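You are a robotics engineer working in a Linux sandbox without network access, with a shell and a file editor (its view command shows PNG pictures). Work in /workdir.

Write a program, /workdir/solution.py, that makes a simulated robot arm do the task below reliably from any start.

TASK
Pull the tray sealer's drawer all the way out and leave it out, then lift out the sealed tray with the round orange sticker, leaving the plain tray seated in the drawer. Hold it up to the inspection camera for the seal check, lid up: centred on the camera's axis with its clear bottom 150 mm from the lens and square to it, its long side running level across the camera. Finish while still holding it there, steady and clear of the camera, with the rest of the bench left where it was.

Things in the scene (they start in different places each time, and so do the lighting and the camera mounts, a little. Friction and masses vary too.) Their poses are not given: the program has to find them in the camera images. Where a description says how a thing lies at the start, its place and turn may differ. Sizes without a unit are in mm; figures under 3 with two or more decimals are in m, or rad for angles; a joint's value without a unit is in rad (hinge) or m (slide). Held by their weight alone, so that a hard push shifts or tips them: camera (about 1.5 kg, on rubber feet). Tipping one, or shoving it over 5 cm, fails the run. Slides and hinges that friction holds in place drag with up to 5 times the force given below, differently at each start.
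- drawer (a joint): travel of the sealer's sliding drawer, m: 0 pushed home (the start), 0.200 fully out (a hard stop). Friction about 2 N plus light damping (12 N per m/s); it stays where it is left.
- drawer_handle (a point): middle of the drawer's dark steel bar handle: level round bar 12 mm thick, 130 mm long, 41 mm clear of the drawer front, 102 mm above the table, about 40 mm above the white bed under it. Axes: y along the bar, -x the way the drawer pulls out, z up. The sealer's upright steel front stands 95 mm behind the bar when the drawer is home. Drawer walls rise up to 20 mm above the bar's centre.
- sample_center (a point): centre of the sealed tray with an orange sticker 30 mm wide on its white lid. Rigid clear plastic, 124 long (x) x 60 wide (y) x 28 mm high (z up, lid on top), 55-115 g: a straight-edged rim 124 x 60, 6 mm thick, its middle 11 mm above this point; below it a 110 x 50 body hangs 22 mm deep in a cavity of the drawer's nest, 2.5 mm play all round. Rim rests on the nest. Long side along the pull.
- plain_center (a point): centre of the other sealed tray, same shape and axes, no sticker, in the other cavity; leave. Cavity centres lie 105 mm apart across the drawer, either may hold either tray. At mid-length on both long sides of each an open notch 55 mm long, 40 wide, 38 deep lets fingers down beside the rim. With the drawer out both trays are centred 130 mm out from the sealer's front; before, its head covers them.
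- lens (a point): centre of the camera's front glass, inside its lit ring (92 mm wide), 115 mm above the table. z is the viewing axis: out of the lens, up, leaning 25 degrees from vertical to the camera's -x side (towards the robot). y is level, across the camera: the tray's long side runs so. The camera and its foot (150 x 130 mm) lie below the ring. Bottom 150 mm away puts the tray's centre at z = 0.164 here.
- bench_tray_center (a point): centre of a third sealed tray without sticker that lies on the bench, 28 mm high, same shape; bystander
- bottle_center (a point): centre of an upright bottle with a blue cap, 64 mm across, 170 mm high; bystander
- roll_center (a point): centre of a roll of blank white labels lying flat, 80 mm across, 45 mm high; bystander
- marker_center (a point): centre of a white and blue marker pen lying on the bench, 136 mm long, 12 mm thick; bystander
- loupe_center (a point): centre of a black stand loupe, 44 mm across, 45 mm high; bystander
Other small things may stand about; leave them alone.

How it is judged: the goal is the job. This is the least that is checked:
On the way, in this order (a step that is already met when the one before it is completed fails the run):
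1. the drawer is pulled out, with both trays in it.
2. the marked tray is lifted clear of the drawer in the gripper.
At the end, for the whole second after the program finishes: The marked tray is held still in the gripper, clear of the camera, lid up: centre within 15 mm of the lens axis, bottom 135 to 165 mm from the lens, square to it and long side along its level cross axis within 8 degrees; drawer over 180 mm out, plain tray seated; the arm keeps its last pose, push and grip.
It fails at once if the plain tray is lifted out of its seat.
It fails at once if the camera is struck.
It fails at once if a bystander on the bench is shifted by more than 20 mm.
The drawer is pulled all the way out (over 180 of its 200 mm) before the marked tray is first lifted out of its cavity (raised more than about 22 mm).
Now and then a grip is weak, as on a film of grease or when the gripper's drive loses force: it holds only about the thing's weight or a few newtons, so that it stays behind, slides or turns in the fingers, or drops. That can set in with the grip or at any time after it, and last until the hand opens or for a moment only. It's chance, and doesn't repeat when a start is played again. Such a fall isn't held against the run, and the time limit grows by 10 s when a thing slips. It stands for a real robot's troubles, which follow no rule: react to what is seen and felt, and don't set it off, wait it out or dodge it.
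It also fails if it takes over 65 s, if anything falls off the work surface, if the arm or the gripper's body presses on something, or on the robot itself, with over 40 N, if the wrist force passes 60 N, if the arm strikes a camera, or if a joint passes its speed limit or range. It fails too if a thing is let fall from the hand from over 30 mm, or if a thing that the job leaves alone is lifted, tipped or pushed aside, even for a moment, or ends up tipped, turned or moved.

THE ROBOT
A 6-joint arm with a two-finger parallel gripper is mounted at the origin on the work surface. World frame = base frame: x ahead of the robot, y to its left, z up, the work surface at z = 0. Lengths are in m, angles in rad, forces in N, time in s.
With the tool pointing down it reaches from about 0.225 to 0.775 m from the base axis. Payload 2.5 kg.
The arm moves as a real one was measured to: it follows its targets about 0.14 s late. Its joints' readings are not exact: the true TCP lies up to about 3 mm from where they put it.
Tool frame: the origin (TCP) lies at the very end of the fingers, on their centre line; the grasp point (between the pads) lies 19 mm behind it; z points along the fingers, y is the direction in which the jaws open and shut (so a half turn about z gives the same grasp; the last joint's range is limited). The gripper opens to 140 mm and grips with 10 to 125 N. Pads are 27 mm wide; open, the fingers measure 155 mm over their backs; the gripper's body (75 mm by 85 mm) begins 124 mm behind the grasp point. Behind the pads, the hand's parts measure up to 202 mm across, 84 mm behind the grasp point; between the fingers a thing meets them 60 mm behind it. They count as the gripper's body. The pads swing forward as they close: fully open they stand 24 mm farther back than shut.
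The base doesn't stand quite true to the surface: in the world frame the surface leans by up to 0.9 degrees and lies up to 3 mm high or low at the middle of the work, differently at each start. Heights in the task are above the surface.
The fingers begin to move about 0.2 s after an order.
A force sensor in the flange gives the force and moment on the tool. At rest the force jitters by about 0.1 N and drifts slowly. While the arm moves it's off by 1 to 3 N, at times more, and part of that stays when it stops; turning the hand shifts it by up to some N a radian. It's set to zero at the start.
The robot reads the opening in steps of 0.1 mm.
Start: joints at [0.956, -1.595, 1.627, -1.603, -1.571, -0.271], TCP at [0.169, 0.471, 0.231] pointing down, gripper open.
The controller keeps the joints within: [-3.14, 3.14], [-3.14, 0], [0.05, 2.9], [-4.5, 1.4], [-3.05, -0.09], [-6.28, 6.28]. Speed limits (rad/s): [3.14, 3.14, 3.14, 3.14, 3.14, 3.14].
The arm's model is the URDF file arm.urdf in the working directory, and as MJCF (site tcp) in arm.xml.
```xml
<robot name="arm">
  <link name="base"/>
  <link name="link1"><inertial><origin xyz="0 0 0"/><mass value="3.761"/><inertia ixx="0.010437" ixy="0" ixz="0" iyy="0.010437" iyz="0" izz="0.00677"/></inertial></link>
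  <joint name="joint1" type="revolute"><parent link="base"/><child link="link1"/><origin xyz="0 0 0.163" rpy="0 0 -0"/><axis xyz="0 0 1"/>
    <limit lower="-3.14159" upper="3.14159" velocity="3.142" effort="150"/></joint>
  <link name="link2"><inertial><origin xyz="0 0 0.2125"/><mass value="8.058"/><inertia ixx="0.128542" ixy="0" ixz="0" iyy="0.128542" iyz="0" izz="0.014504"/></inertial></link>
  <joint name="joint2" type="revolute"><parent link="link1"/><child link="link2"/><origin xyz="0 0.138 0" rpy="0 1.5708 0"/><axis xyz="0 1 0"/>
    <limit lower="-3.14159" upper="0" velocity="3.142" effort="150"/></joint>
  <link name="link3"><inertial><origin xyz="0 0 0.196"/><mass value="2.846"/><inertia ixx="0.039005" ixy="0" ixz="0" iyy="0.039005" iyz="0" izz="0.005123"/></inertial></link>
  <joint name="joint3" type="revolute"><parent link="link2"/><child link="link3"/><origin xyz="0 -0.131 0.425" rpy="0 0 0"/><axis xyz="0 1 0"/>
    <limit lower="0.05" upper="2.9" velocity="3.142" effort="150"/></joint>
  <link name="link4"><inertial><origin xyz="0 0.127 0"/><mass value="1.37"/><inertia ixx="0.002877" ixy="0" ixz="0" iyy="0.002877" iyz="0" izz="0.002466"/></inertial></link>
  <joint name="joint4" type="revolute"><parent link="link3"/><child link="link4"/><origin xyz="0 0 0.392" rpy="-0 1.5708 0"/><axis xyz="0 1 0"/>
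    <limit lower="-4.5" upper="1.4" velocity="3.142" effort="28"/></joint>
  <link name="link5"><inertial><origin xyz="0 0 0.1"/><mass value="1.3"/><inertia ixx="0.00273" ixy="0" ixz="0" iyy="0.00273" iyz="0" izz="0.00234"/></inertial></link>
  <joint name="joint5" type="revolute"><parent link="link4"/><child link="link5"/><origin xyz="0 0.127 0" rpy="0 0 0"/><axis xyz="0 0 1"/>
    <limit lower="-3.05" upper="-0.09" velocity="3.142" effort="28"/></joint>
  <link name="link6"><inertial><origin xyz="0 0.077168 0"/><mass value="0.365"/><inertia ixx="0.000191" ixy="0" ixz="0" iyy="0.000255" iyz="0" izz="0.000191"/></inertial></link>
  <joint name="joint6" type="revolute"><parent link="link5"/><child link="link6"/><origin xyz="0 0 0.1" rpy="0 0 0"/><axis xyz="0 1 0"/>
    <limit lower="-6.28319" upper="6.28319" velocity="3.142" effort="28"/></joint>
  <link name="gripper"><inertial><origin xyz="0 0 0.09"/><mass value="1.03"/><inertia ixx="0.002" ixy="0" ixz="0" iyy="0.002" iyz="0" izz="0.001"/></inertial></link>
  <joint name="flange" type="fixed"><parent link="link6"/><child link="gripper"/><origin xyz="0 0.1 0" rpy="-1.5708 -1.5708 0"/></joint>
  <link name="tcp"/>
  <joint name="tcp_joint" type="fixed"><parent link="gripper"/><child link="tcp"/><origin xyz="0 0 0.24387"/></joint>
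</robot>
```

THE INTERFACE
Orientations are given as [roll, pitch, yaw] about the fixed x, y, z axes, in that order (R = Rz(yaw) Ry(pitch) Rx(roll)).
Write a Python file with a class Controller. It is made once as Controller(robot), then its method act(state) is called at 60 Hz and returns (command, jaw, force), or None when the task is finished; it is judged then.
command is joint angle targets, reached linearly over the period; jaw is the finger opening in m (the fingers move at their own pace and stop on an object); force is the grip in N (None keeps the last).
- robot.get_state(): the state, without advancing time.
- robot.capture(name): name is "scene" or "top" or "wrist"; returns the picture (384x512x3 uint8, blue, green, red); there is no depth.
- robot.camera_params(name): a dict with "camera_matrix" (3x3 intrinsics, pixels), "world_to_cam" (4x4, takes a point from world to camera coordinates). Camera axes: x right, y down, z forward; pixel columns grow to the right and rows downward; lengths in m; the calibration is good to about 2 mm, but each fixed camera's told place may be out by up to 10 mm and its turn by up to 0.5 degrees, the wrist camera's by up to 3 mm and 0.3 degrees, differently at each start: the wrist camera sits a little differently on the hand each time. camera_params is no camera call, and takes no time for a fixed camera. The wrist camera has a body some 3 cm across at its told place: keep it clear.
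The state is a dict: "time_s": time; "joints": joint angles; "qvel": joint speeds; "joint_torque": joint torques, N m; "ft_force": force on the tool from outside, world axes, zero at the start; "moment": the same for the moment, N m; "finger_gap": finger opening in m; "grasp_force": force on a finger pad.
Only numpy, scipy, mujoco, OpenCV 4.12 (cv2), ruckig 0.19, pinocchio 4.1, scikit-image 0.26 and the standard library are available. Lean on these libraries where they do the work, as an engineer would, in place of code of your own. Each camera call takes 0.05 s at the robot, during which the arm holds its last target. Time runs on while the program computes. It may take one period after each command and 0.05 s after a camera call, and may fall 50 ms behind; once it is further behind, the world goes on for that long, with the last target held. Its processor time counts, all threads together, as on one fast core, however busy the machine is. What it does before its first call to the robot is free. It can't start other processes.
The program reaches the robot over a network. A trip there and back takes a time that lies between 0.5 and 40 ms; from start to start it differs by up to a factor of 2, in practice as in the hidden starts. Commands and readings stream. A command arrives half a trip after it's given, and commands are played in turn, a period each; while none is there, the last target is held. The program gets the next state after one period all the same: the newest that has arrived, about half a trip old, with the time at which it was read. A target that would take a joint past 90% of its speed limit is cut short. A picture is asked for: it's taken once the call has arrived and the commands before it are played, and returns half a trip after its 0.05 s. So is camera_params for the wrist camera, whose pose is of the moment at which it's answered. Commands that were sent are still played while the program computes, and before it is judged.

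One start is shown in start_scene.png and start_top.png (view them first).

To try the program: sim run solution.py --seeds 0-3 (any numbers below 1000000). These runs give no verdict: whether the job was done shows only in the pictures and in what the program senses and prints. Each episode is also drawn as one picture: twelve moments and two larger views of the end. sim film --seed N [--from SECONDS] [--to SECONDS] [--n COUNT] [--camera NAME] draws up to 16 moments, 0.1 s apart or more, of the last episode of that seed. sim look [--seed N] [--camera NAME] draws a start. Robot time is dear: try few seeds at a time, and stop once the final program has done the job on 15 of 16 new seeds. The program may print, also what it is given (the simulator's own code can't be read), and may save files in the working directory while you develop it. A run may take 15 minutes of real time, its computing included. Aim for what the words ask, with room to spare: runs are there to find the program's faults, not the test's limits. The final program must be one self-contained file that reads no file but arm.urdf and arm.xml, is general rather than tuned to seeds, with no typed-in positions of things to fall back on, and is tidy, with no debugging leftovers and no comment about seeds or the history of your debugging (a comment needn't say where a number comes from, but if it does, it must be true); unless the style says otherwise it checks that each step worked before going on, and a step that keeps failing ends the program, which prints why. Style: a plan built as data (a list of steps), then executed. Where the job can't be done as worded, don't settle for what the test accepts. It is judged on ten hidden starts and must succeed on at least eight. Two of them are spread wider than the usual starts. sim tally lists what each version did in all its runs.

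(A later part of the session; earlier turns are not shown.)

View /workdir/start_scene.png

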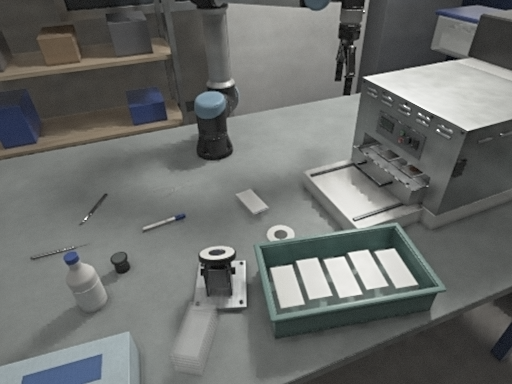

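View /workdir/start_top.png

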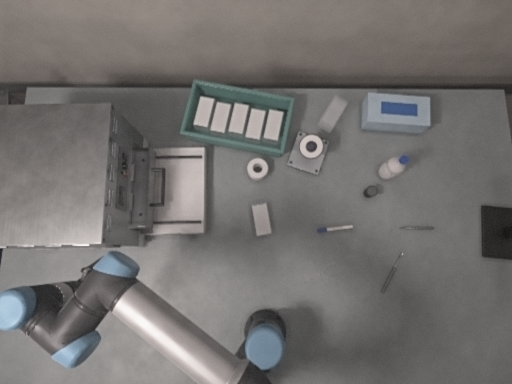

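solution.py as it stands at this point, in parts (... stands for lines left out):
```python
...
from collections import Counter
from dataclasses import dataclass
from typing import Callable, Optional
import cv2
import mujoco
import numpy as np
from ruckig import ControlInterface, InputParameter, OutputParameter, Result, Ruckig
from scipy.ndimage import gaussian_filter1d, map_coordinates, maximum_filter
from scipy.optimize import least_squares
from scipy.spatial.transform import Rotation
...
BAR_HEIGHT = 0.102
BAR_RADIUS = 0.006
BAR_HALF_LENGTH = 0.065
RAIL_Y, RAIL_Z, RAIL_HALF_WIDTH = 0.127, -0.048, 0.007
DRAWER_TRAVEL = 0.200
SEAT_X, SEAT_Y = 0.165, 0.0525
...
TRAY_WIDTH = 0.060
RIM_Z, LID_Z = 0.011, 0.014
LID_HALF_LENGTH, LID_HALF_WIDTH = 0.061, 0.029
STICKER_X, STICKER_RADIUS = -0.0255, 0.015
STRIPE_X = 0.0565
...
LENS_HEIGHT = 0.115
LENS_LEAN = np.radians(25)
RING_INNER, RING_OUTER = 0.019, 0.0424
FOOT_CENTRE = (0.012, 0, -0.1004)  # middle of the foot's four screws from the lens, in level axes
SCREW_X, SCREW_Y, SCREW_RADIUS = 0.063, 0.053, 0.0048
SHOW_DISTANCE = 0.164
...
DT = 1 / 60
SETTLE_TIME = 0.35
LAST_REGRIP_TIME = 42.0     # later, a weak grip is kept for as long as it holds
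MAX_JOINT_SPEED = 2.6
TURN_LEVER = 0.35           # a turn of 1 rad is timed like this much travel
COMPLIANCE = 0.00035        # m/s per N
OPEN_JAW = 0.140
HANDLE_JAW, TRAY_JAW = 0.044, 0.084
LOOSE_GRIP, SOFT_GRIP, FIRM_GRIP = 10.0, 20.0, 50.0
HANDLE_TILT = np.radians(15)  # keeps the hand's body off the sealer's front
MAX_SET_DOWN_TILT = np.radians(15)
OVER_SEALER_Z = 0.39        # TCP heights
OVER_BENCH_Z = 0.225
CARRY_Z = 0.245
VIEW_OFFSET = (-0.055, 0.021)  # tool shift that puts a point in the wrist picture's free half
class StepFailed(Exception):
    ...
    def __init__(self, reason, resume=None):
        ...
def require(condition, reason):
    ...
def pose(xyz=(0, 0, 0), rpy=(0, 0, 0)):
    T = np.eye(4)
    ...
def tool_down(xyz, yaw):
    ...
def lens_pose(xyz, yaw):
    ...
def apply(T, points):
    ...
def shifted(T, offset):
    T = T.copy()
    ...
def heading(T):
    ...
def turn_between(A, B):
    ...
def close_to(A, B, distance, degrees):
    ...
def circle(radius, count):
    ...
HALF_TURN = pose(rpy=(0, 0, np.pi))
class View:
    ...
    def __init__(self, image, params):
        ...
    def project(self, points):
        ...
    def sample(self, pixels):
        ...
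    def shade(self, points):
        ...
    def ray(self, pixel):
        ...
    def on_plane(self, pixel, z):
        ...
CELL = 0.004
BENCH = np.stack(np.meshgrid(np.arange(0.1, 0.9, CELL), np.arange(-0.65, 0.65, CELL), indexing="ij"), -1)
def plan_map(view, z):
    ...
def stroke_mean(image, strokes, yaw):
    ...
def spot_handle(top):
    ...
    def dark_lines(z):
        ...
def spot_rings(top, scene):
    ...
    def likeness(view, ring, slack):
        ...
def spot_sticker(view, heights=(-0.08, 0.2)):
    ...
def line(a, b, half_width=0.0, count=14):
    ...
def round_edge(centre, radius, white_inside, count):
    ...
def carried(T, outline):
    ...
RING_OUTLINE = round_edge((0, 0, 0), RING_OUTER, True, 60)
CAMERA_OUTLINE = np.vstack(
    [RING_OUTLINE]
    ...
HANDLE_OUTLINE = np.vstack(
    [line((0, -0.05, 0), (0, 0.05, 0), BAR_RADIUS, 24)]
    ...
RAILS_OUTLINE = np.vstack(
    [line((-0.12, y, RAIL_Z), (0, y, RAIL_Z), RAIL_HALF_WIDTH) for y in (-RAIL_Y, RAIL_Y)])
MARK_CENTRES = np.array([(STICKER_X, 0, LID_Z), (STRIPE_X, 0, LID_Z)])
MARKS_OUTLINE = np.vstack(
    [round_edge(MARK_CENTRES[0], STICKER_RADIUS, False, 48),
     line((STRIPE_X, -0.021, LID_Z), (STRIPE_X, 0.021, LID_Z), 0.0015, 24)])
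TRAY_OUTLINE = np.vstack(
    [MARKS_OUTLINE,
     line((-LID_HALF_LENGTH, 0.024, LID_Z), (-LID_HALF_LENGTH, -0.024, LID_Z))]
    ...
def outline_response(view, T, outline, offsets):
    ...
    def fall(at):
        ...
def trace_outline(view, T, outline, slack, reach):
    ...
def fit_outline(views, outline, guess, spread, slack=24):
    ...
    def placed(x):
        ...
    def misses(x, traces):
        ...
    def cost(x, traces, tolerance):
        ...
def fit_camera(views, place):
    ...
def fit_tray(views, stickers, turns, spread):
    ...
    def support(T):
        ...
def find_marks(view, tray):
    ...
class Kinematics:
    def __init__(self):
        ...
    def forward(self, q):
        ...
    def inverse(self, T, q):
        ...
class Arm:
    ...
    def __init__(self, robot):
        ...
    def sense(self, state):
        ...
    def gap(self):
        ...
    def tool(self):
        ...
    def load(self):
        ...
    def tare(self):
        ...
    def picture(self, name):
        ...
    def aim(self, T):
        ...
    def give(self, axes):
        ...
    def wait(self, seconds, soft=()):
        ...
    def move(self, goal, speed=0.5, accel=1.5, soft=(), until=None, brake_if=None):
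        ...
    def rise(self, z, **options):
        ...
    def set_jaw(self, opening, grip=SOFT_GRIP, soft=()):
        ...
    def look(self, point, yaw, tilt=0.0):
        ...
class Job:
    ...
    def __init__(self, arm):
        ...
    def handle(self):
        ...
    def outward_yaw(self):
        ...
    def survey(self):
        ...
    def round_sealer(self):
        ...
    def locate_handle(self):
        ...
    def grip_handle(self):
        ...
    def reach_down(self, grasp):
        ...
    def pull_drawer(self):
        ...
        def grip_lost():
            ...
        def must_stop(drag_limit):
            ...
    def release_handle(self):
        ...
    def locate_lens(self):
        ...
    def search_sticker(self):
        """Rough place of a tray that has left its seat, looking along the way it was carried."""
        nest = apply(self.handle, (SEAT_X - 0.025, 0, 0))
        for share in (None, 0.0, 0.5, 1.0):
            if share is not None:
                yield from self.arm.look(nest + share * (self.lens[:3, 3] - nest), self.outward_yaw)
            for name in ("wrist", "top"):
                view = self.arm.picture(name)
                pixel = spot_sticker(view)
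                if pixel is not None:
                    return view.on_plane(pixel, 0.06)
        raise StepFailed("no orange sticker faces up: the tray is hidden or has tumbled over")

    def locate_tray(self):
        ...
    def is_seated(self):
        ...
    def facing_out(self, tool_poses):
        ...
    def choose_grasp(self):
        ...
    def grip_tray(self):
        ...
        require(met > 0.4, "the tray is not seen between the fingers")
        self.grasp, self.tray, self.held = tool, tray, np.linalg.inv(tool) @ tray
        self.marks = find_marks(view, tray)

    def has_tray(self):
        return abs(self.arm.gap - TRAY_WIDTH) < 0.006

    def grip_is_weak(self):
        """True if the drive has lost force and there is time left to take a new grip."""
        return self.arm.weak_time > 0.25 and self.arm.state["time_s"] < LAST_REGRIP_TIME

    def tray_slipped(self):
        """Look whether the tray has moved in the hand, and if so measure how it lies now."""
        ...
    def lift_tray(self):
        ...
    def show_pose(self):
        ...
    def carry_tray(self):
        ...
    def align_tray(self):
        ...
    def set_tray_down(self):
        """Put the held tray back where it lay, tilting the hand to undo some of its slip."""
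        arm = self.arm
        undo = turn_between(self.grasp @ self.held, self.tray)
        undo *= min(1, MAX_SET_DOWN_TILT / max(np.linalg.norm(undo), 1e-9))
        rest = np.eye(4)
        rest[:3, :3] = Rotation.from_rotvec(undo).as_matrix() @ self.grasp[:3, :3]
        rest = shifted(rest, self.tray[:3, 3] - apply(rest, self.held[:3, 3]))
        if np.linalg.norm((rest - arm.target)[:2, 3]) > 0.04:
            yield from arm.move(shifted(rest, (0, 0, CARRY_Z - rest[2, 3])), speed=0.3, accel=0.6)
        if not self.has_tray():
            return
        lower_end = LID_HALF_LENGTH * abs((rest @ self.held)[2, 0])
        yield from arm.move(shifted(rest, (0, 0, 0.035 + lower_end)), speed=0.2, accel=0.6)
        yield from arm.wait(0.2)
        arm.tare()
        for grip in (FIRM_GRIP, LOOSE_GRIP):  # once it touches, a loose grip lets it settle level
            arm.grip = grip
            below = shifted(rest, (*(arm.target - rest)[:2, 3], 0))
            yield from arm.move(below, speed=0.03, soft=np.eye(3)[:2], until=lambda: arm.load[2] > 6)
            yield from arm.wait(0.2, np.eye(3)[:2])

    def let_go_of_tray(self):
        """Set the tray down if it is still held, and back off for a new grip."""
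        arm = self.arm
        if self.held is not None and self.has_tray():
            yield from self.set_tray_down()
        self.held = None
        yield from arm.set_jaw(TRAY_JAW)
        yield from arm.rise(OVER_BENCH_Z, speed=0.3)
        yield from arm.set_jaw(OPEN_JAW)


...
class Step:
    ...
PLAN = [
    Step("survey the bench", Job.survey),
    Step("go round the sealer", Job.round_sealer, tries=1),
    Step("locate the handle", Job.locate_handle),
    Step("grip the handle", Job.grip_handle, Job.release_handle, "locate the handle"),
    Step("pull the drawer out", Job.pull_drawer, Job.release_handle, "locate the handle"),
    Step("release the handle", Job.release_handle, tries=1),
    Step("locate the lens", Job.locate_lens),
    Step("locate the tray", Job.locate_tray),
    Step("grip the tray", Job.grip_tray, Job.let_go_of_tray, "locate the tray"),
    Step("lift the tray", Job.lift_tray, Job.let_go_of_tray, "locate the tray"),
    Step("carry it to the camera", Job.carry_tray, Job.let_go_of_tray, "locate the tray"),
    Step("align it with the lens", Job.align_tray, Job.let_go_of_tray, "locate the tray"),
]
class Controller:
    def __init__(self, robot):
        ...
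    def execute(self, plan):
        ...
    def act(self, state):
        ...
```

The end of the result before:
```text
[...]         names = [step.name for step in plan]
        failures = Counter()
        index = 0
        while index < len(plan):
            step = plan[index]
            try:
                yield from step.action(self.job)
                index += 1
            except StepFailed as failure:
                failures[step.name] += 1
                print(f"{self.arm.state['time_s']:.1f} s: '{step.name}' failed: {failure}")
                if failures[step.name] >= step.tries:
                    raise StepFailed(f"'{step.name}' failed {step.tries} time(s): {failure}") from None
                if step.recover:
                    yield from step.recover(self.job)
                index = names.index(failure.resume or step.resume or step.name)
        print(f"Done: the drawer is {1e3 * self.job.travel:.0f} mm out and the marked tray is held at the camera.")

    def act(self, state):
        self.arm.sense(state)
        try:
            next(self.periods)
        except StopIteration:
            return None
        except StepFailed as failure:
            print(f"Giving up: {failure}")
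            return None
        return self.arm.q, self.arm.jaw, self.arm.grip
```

```bash
cd /workdir; python - <<'E'
s=open('solution.py').read()
def rep(a,b):
    global s
    assert s.count(a)==1,a
    s=s.replace(a,b)
rep('''        if not self.has_tray():
            return
''','''        if self.hand_is_empty():
            return
''')
rep('self.held is not None and self.has_tray():','self.held is not None and not self.hand_is_empty():')
rep('''    def grip_is_weak(self):''','''    def hand_is_empty(self):
        return self.arm.gap < 0.02

    def grip_is_weak(self):''')
rep('''        for share in (None, 0.0, 0.5, 1.0):
''','''        for share in (None, 0.0, 0.5, 1.0):  # first from where the hand is now
''')
open('solution.py','w').write(s)
E
sim run solution.py --seeds 200-207 | grep -v printed
```

```text
seed 200: ran (32.42 s, 2.42 s of it while the program computed)
  peaks (forces smoothed over 0.04 s; joint_speed as a share of its limit): {'wrist_N': 18.62, 'joint_speed': 0.41}
    Done: the drawer is 201 mm out and the marked tray is held at the camera.
seed 201: ran (32.44 s, 1.97 s of it while the program computed)
  peaks (forces smoothed over 0.04 s; joint_speed as a share of its limit): {'wrist_N': 18.05, 'joint_speed': 0.47}
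    Done: the drawer is 201 mm out and the marked tray is held at the camera.
seed 202: ran (32.75 s, 2.48 s of it while the program computed)
  peaks (forces smoothed over 0.04 s; joint_speed as a share of its limit): {'wrist_N': 16.06, 'joint_speed': 0.42}
    Done: the drawer is 201 mm out and the marked tray is held at the camera.
seed 203: ran (33.76 s, 4.37 s of it while the program computed)
  peaks (forces smoothed over 0.04 s; joint_speed as a share of its limit): {'wrist_N': 15.89, 'joint_speed': 0.47}
    Done: the drawer is 200 mm out and the marked tray is held at the camera.
seed 204: ran (34.6 s, 3.08 s of it while the program computed)
  peaks (forces smoothed over 0.04 s; joint_speed as a share of its limit): {'wrist_N': 16.35, 'joint_speed': 0.45}
    32.0 s: the tray has slipped in the fingers by 4 mm and 2 degrees
    Done: the drawer is 201 mm out and the marked tray is held at the camera.
seed 205: ran (42.98 s, 2.42 s of it while the program computed)
  peaks (forces smoothed over 0.04 s; joint_speed as a share of its limit): {'wrist_N': 16.28, 'joint_speed': 0.48}
    27.1 s: 'lift the tray' failed: the grip is weak
    Done: the drawer is 201 mm out and the marked tray is held at the camera.
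seed 206: ran (32.72 s, 1.9 s of it while the program computed)
  peaks (forces smoothed over 0.04 s; joint_speed as a share of its limit): {'wrist_N': 19.65, 'joint_speed': 0.42}
    Done: the drawer is 201 mm out and the marked tray is held at the camera.
seed 207: ran (33.26 s, 2.42 s of it while the program computed)
  peaks (forces smoothed over 0.04 s; joint_speed as a share of its limit): {'wrist_N': 16.65, 'joint_speed': 0.41}
    Done: the drawer is 201 mm out and the marked tray is held at the camera.
seed 200 drawn, picture: /workdir/pics/film_54_200.png
seed 201 drawn, picture: /workdir/pics/film_54_201.png
seed 202 drawn, picture: /workdir/pics/film_54_202.png
seed 203 drawn, picture: /workdir/pics/film_54_203.png
seed 204 drawn, picture: /workdir/pics/film_54_204.png
seed 205 drawn, picture: /workdir/pics/film_54_205.png
seed 206 drawn, picture: /workdir/pics/film_54_206.png
seed 207 drawn, picture: /workdir/pics/film_54_207.png
8 run
```

```bash
cd /workdir; sim run solution.py --seeds 208-215 | grep -v 'printed\|drawn'; python -c "
import cv2,glob,numpy as np
for k,r in enumerate((range(200,208),range(208,216))):
    im=[cv2.resize(cv2.imread(sorted(glob.glob(f'pics/film_*_{s}.png'))[-1])[675:],None,fx=.85,fy=.85,interpolation=cv2.INTER_AREA) for s in r]
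    cv2.imwrite(f'd/end{k}.png',np.vstack([np.hstack(im[i:i+2]) for i in range(0,8,2)]))"
```

View /workdir/d/end0.png

View /workdir/d/end1.png

```text
seed 208: ran (31.81 s, 2.45 s of it while the program computed)
  peaks (forces smoothed over 0.04 s; joint_speed as a share of its limit): {'wrist_N': 14.48, 'joint_speed': 0.49}
    Done: the drawer is 200 mm out and the marked tray is held at the camera.
seed 209: ran (32.39 s, 2.46 s of it while the program computed)
  peaks (forces smoothed over 0.04 s; joint_speed as a share of its limit): {'wrist_N': 16.25, 'joint_speed': 0.46}
    Done: the drawer is 201 mm out and the marked tray is held at the camera.
seed 210: ran (32.87 s, 2.6 s of it while the program computed)
  peaks (forces smoothed over 0.04 s; joint_speed as a share of its limit): {'wrist_N': 15.56, 'joint_speed': 0.44}
    Done: the drawer is 200 mm out and the marked tray is held at the camera.
seed 211: ran (31.98 s, 2.43 s of it while the program computed)
  peaks (forces smoothed over 0.04 s; joint_speed as a share of its limit): {'wrist_N': 18.16, 'joint_speed': 0.46}
    Done: the drawer is 201 mm out and the marked tray is held at the camera.
seed 212: ran (32.94 s, 2.18 s of it while the program computed)
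  peaks (forces smoothed over 0.04 s; joint_speed as a share of its limit): {'wrist_N': 20.24, 'joint_speed': 0.44}
    Done: the drawer is 201 mm out and the marked tray is held at the camera.
seed 213: ran (41.79 s, 2.73 s of it while the program computed)
  peaks (forces smoothed over 0.04 s; joint_speed as a share of its limit): {'wrist_N': 19.24, 'joint_speed': 0.49}
    27.6 s: 'lift the tray' failed: the tray is no longer between the fingers
    Done: the drawer is 201 mm out and the marked tray is held at the camera.
seed 214: ran (32.42 s, 2.23 s of it while the program computed)
  peaks (forces smoothed over 0.04 s; joint_speed as a share of its limit): {'wrist_N': 15.14, 'joint_speed': 0.46}
    Done: the drawer is 200 mm out and the marked tray is held at the camera.
seed 215: ran (32.58 s, 2.05 s of it while the program computed)
  peaks (forces smoothed over 0.04 s; joint_speed as a share of its limit): {'wrist_N': 21.16, 'joint_speed': 0.54}
    Done: the drawer is 201 mm out and the marked tray is held at the camera.
8 run
```

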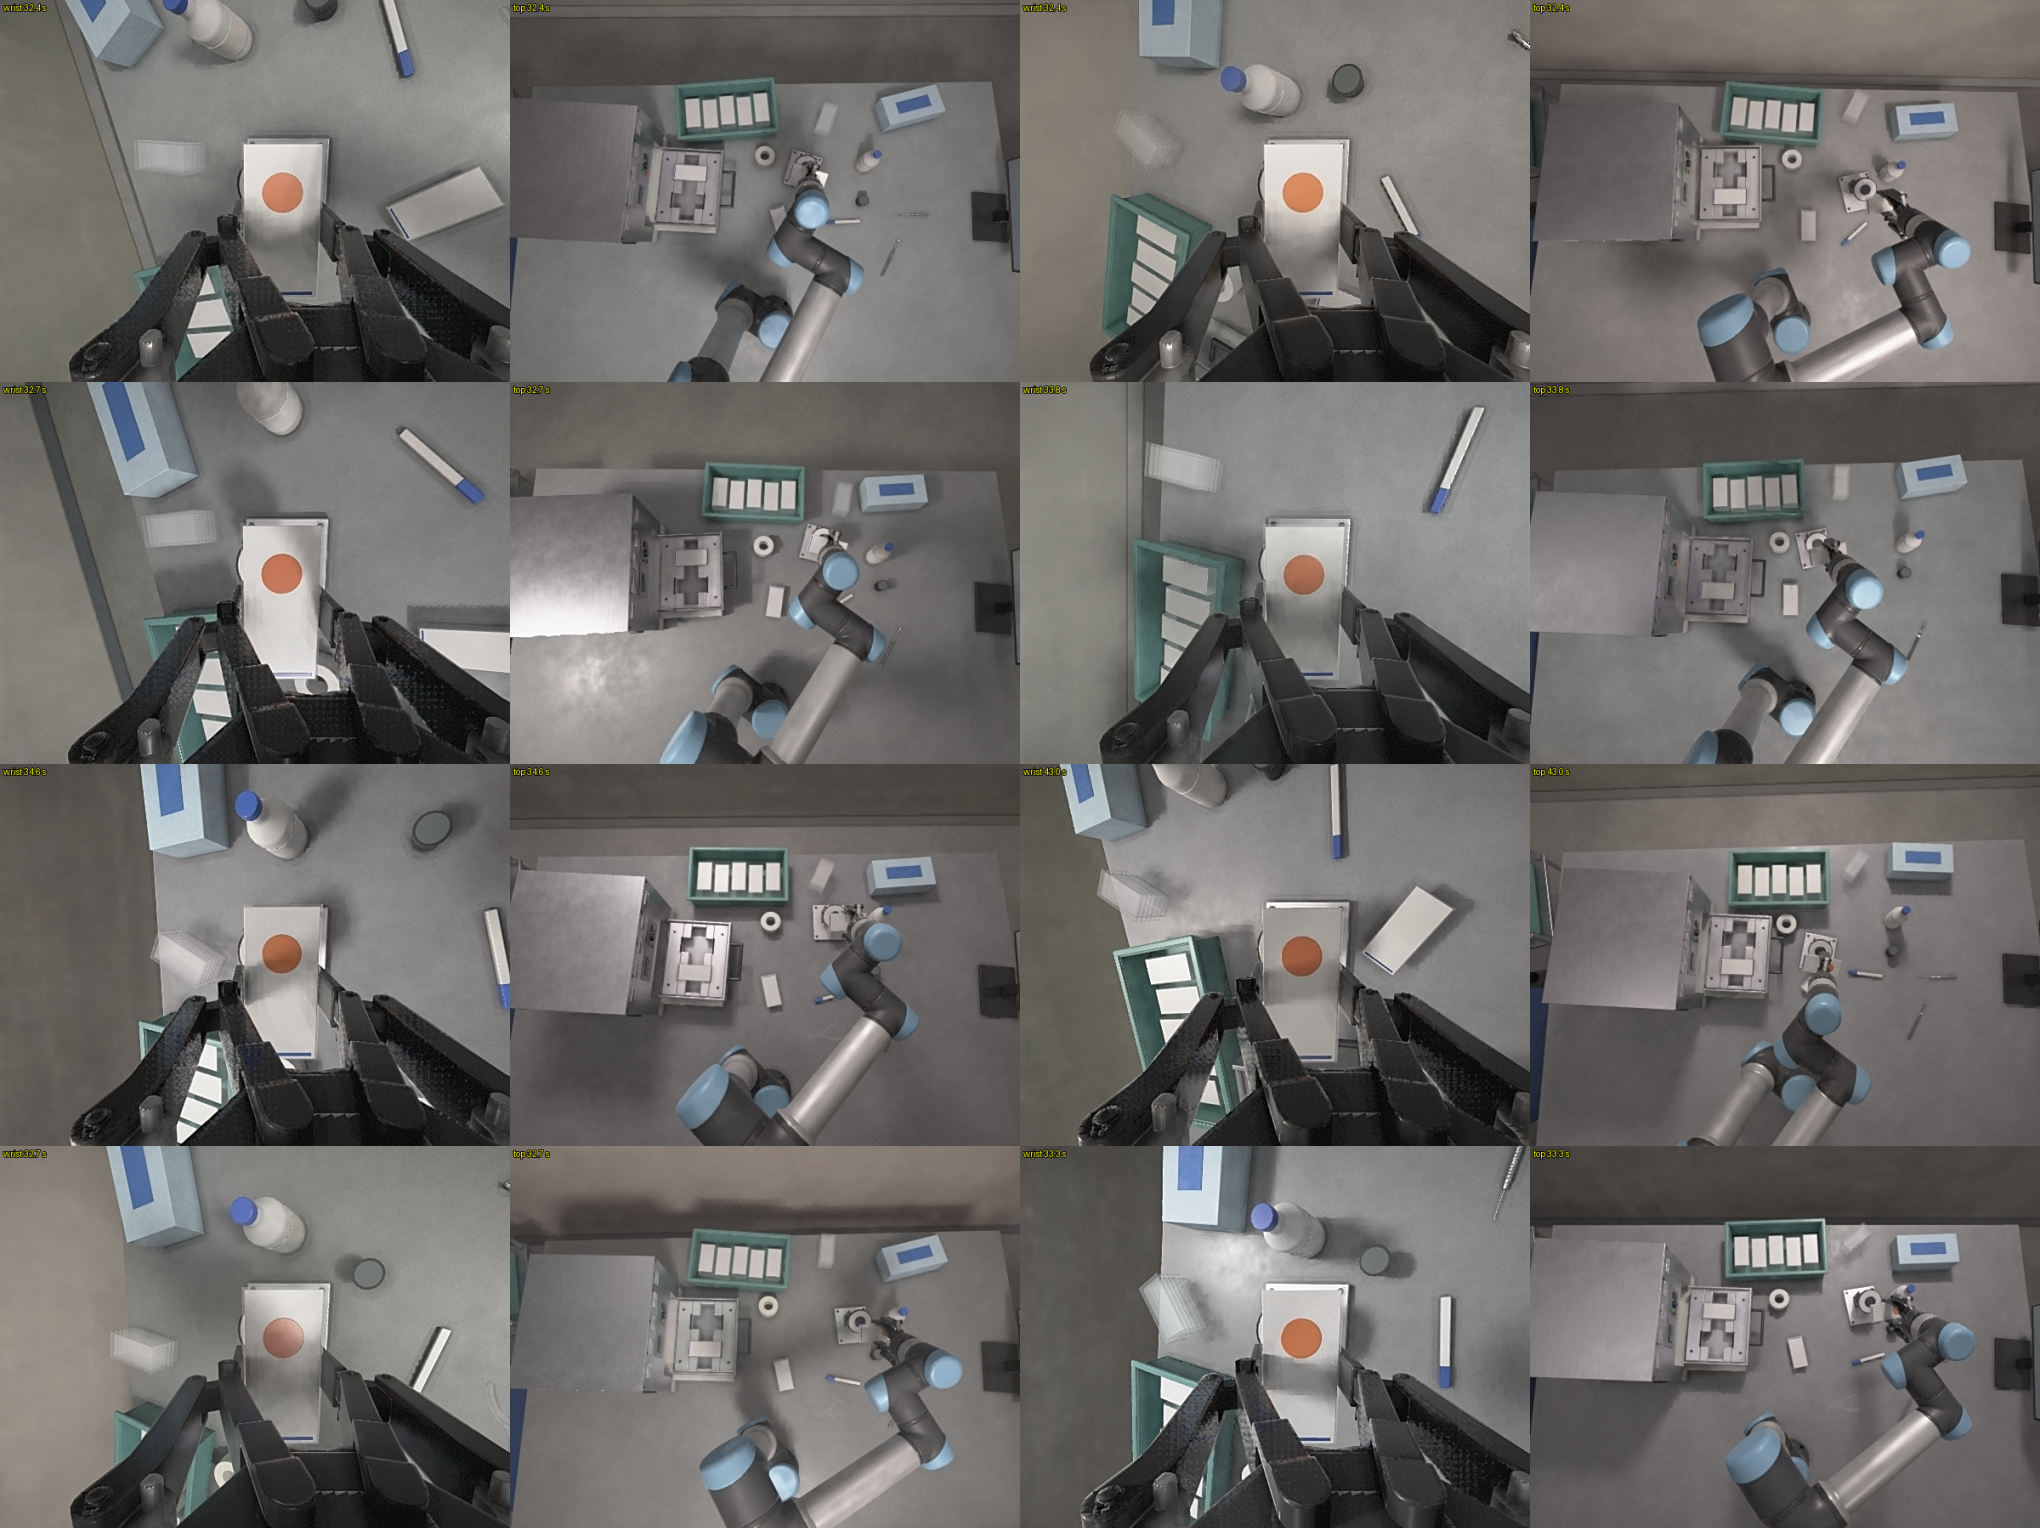

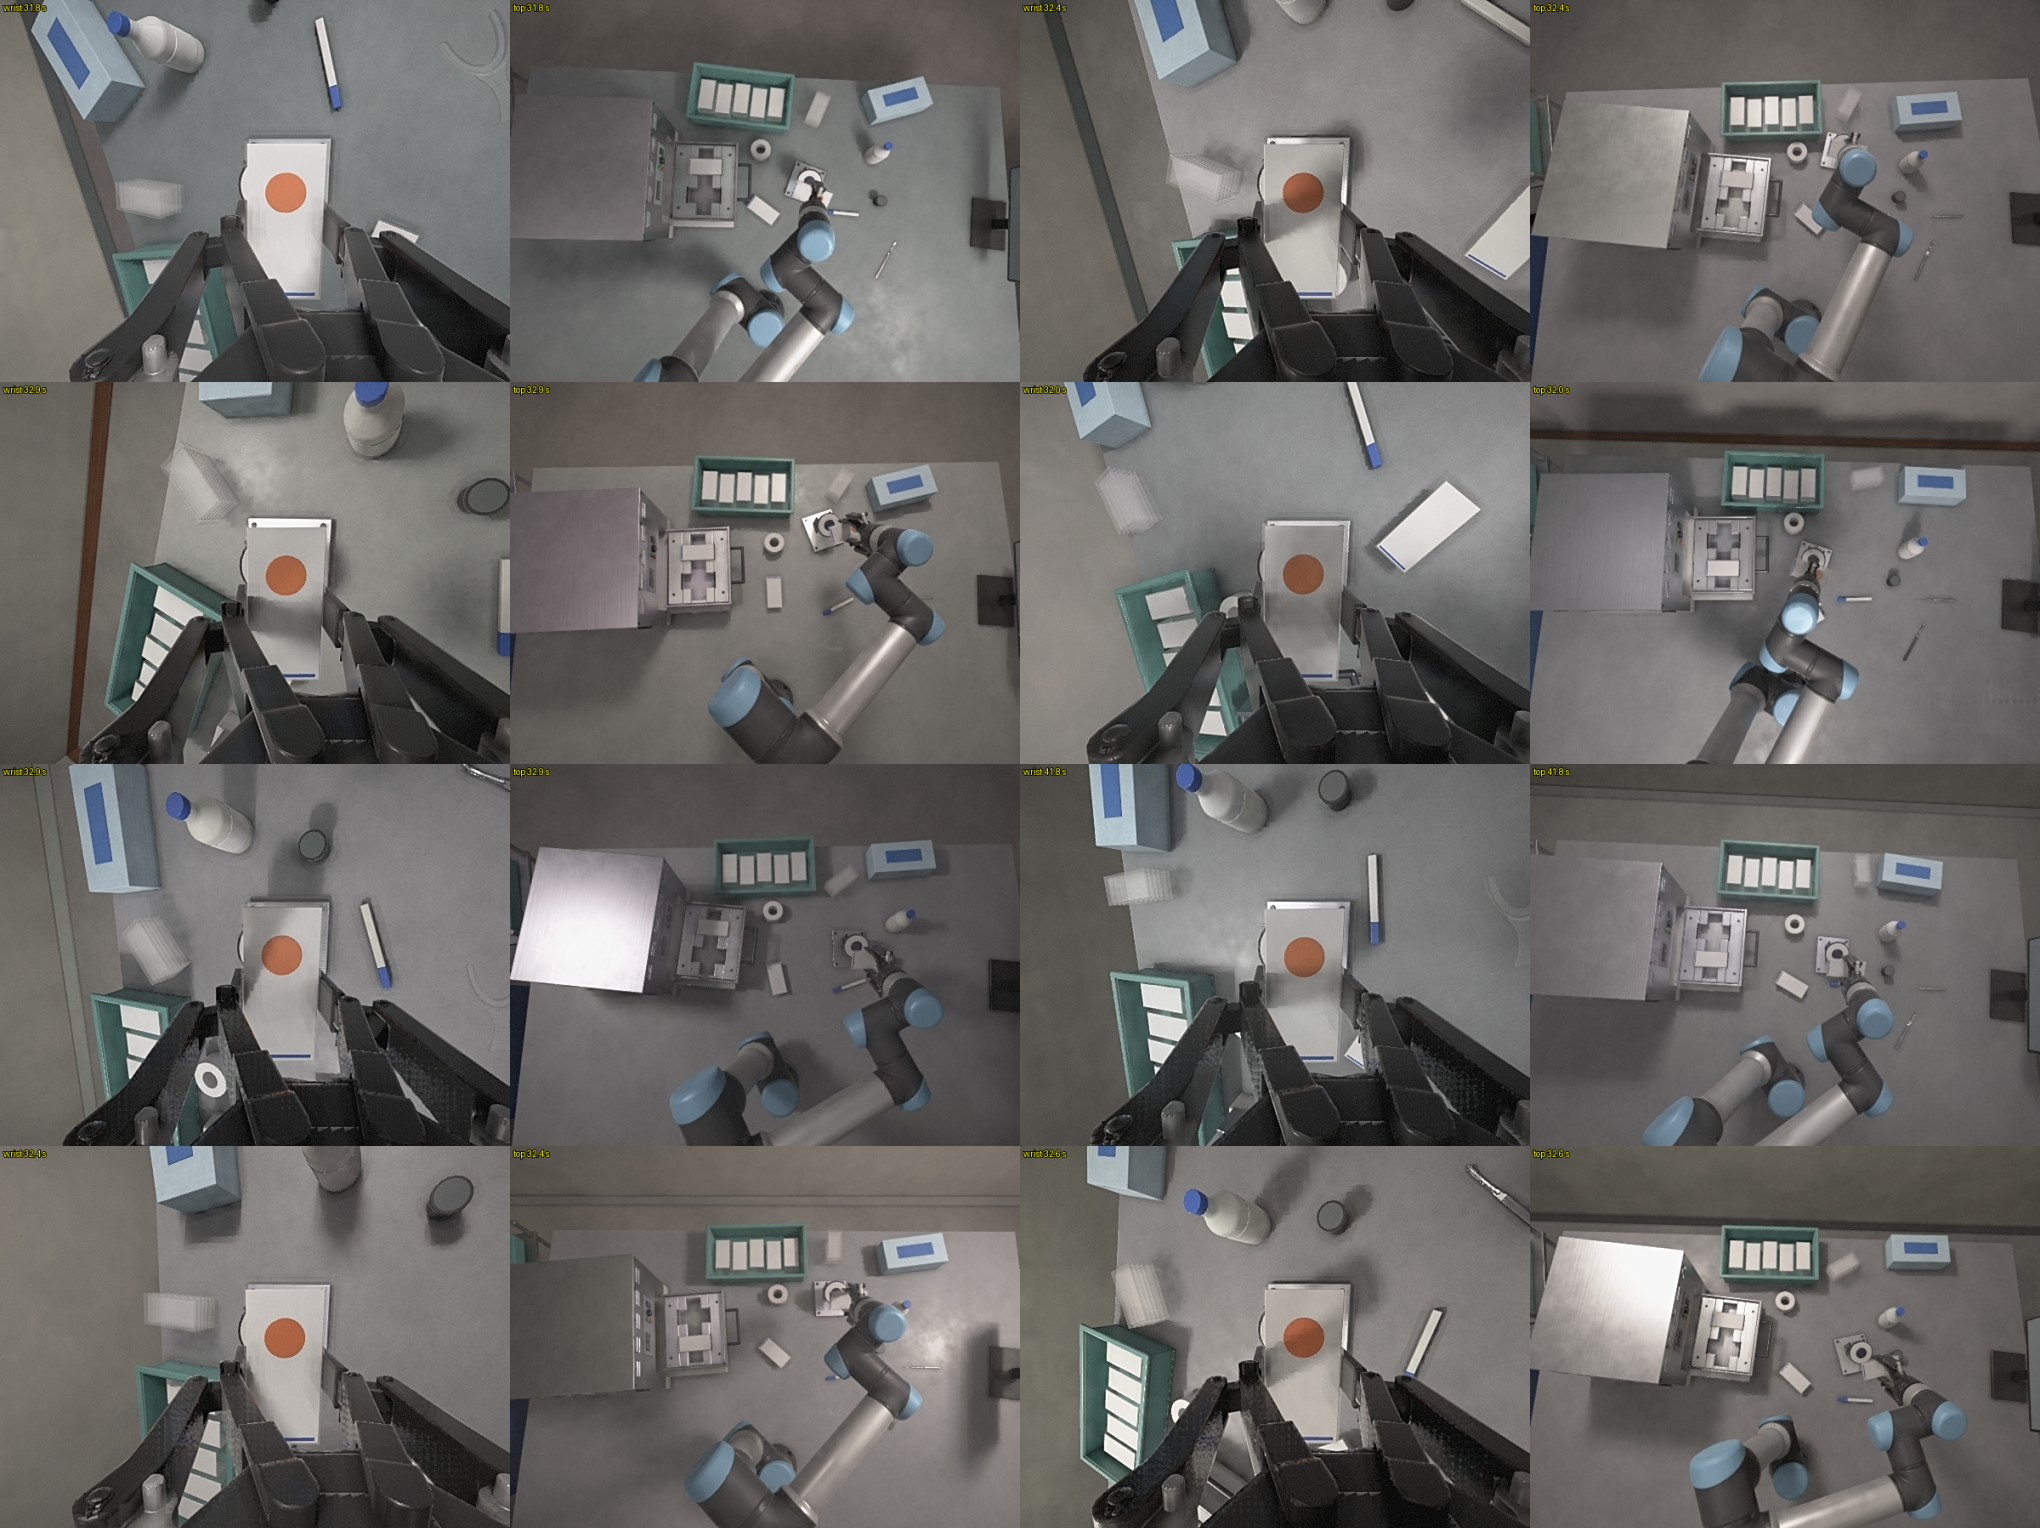

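```bash
cd /workdir; sim tally | tail -40; mkdir -p scratch; mv base.py chk.py dev.py ex.py f?.py fit.py hook.py ov.py probe.py solt.py t.py util.py d scratch/; rm -rf __pycache__; ls; grep -n -i 'seed\|debug\|pickle' solution.py; wc -l solution.py
```

```text
versions 1-1: 1 runs
version 2, probe.py: 11 runs, on seeds 1-11; peak wrist force 0 N, highest fall 0 mm, largest shift of a thing to be left alone 0 mm
version 3, ex.py: 3 runs, on seeds 0-2; peak wrist force 2 N, highest fall 0 mm, largest shift of a thing to be left alone 0 mm
version 4, ex.py: 2 runs, on seeds 1-2; peak wrist force 44 N, highest fall 0 mm, largest shift of a thing to be left alone 0 mm
version 5, dev.py: 3 runs, on seeds 0-2; peak wrist force 20 N, highest fall 1 mm, largest shift of a thing to be left alone 0 mm
version 6, dev.py: 6 runs, on seeds 3-8; peak wrist force 22 N, highest fall 0 mm, largest shift of a thing to be left alone 0 mm
version 7, f1.py: 1 runs, on seeds 9; peak wrist force 20 N, highest fall 0 mm, largest shift of a thing to be left alone 0 mm
version 8, f2.py: 2 runs, on seeds 10-11; peak wrist force 22 N, highest fall 141 mm, largest shift of a thing to be left alone 2 mm
version 9, f3.py: 1 runs, on seeds 12; peak wrist force 18 N, highest fall 0 mm, largest shift of a thing to be left alone 0 mm
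version 10, dev.py: 12 runs, on seeds 100-111; peak wrist force 19 N, highest fall 0 mm, largest shift of a thing to be left alone 0 mm
version 11, f2.py: 2 runs, on seeds 20-21; peak wrist force 21 N, highest fall 166 mm, largest shift of a thing to be left alone 61 mm
version 12, f4.py: 2 runs, on seeds 22,102; peak wrist force 19 N, highest fall 108 mm, largest shift of a thing to be left alone 0 mm
version 13, solution.py as it stands: 16 runs, on seeds 200-215; peak wrist force 21 N, highest fall 0 mm, largest shift of a thing to be left alone 0 mm
arm.urdf
arm.xml
pics
scratch
solution.py
start_scene.png
start_top.png
863 solution.py
```

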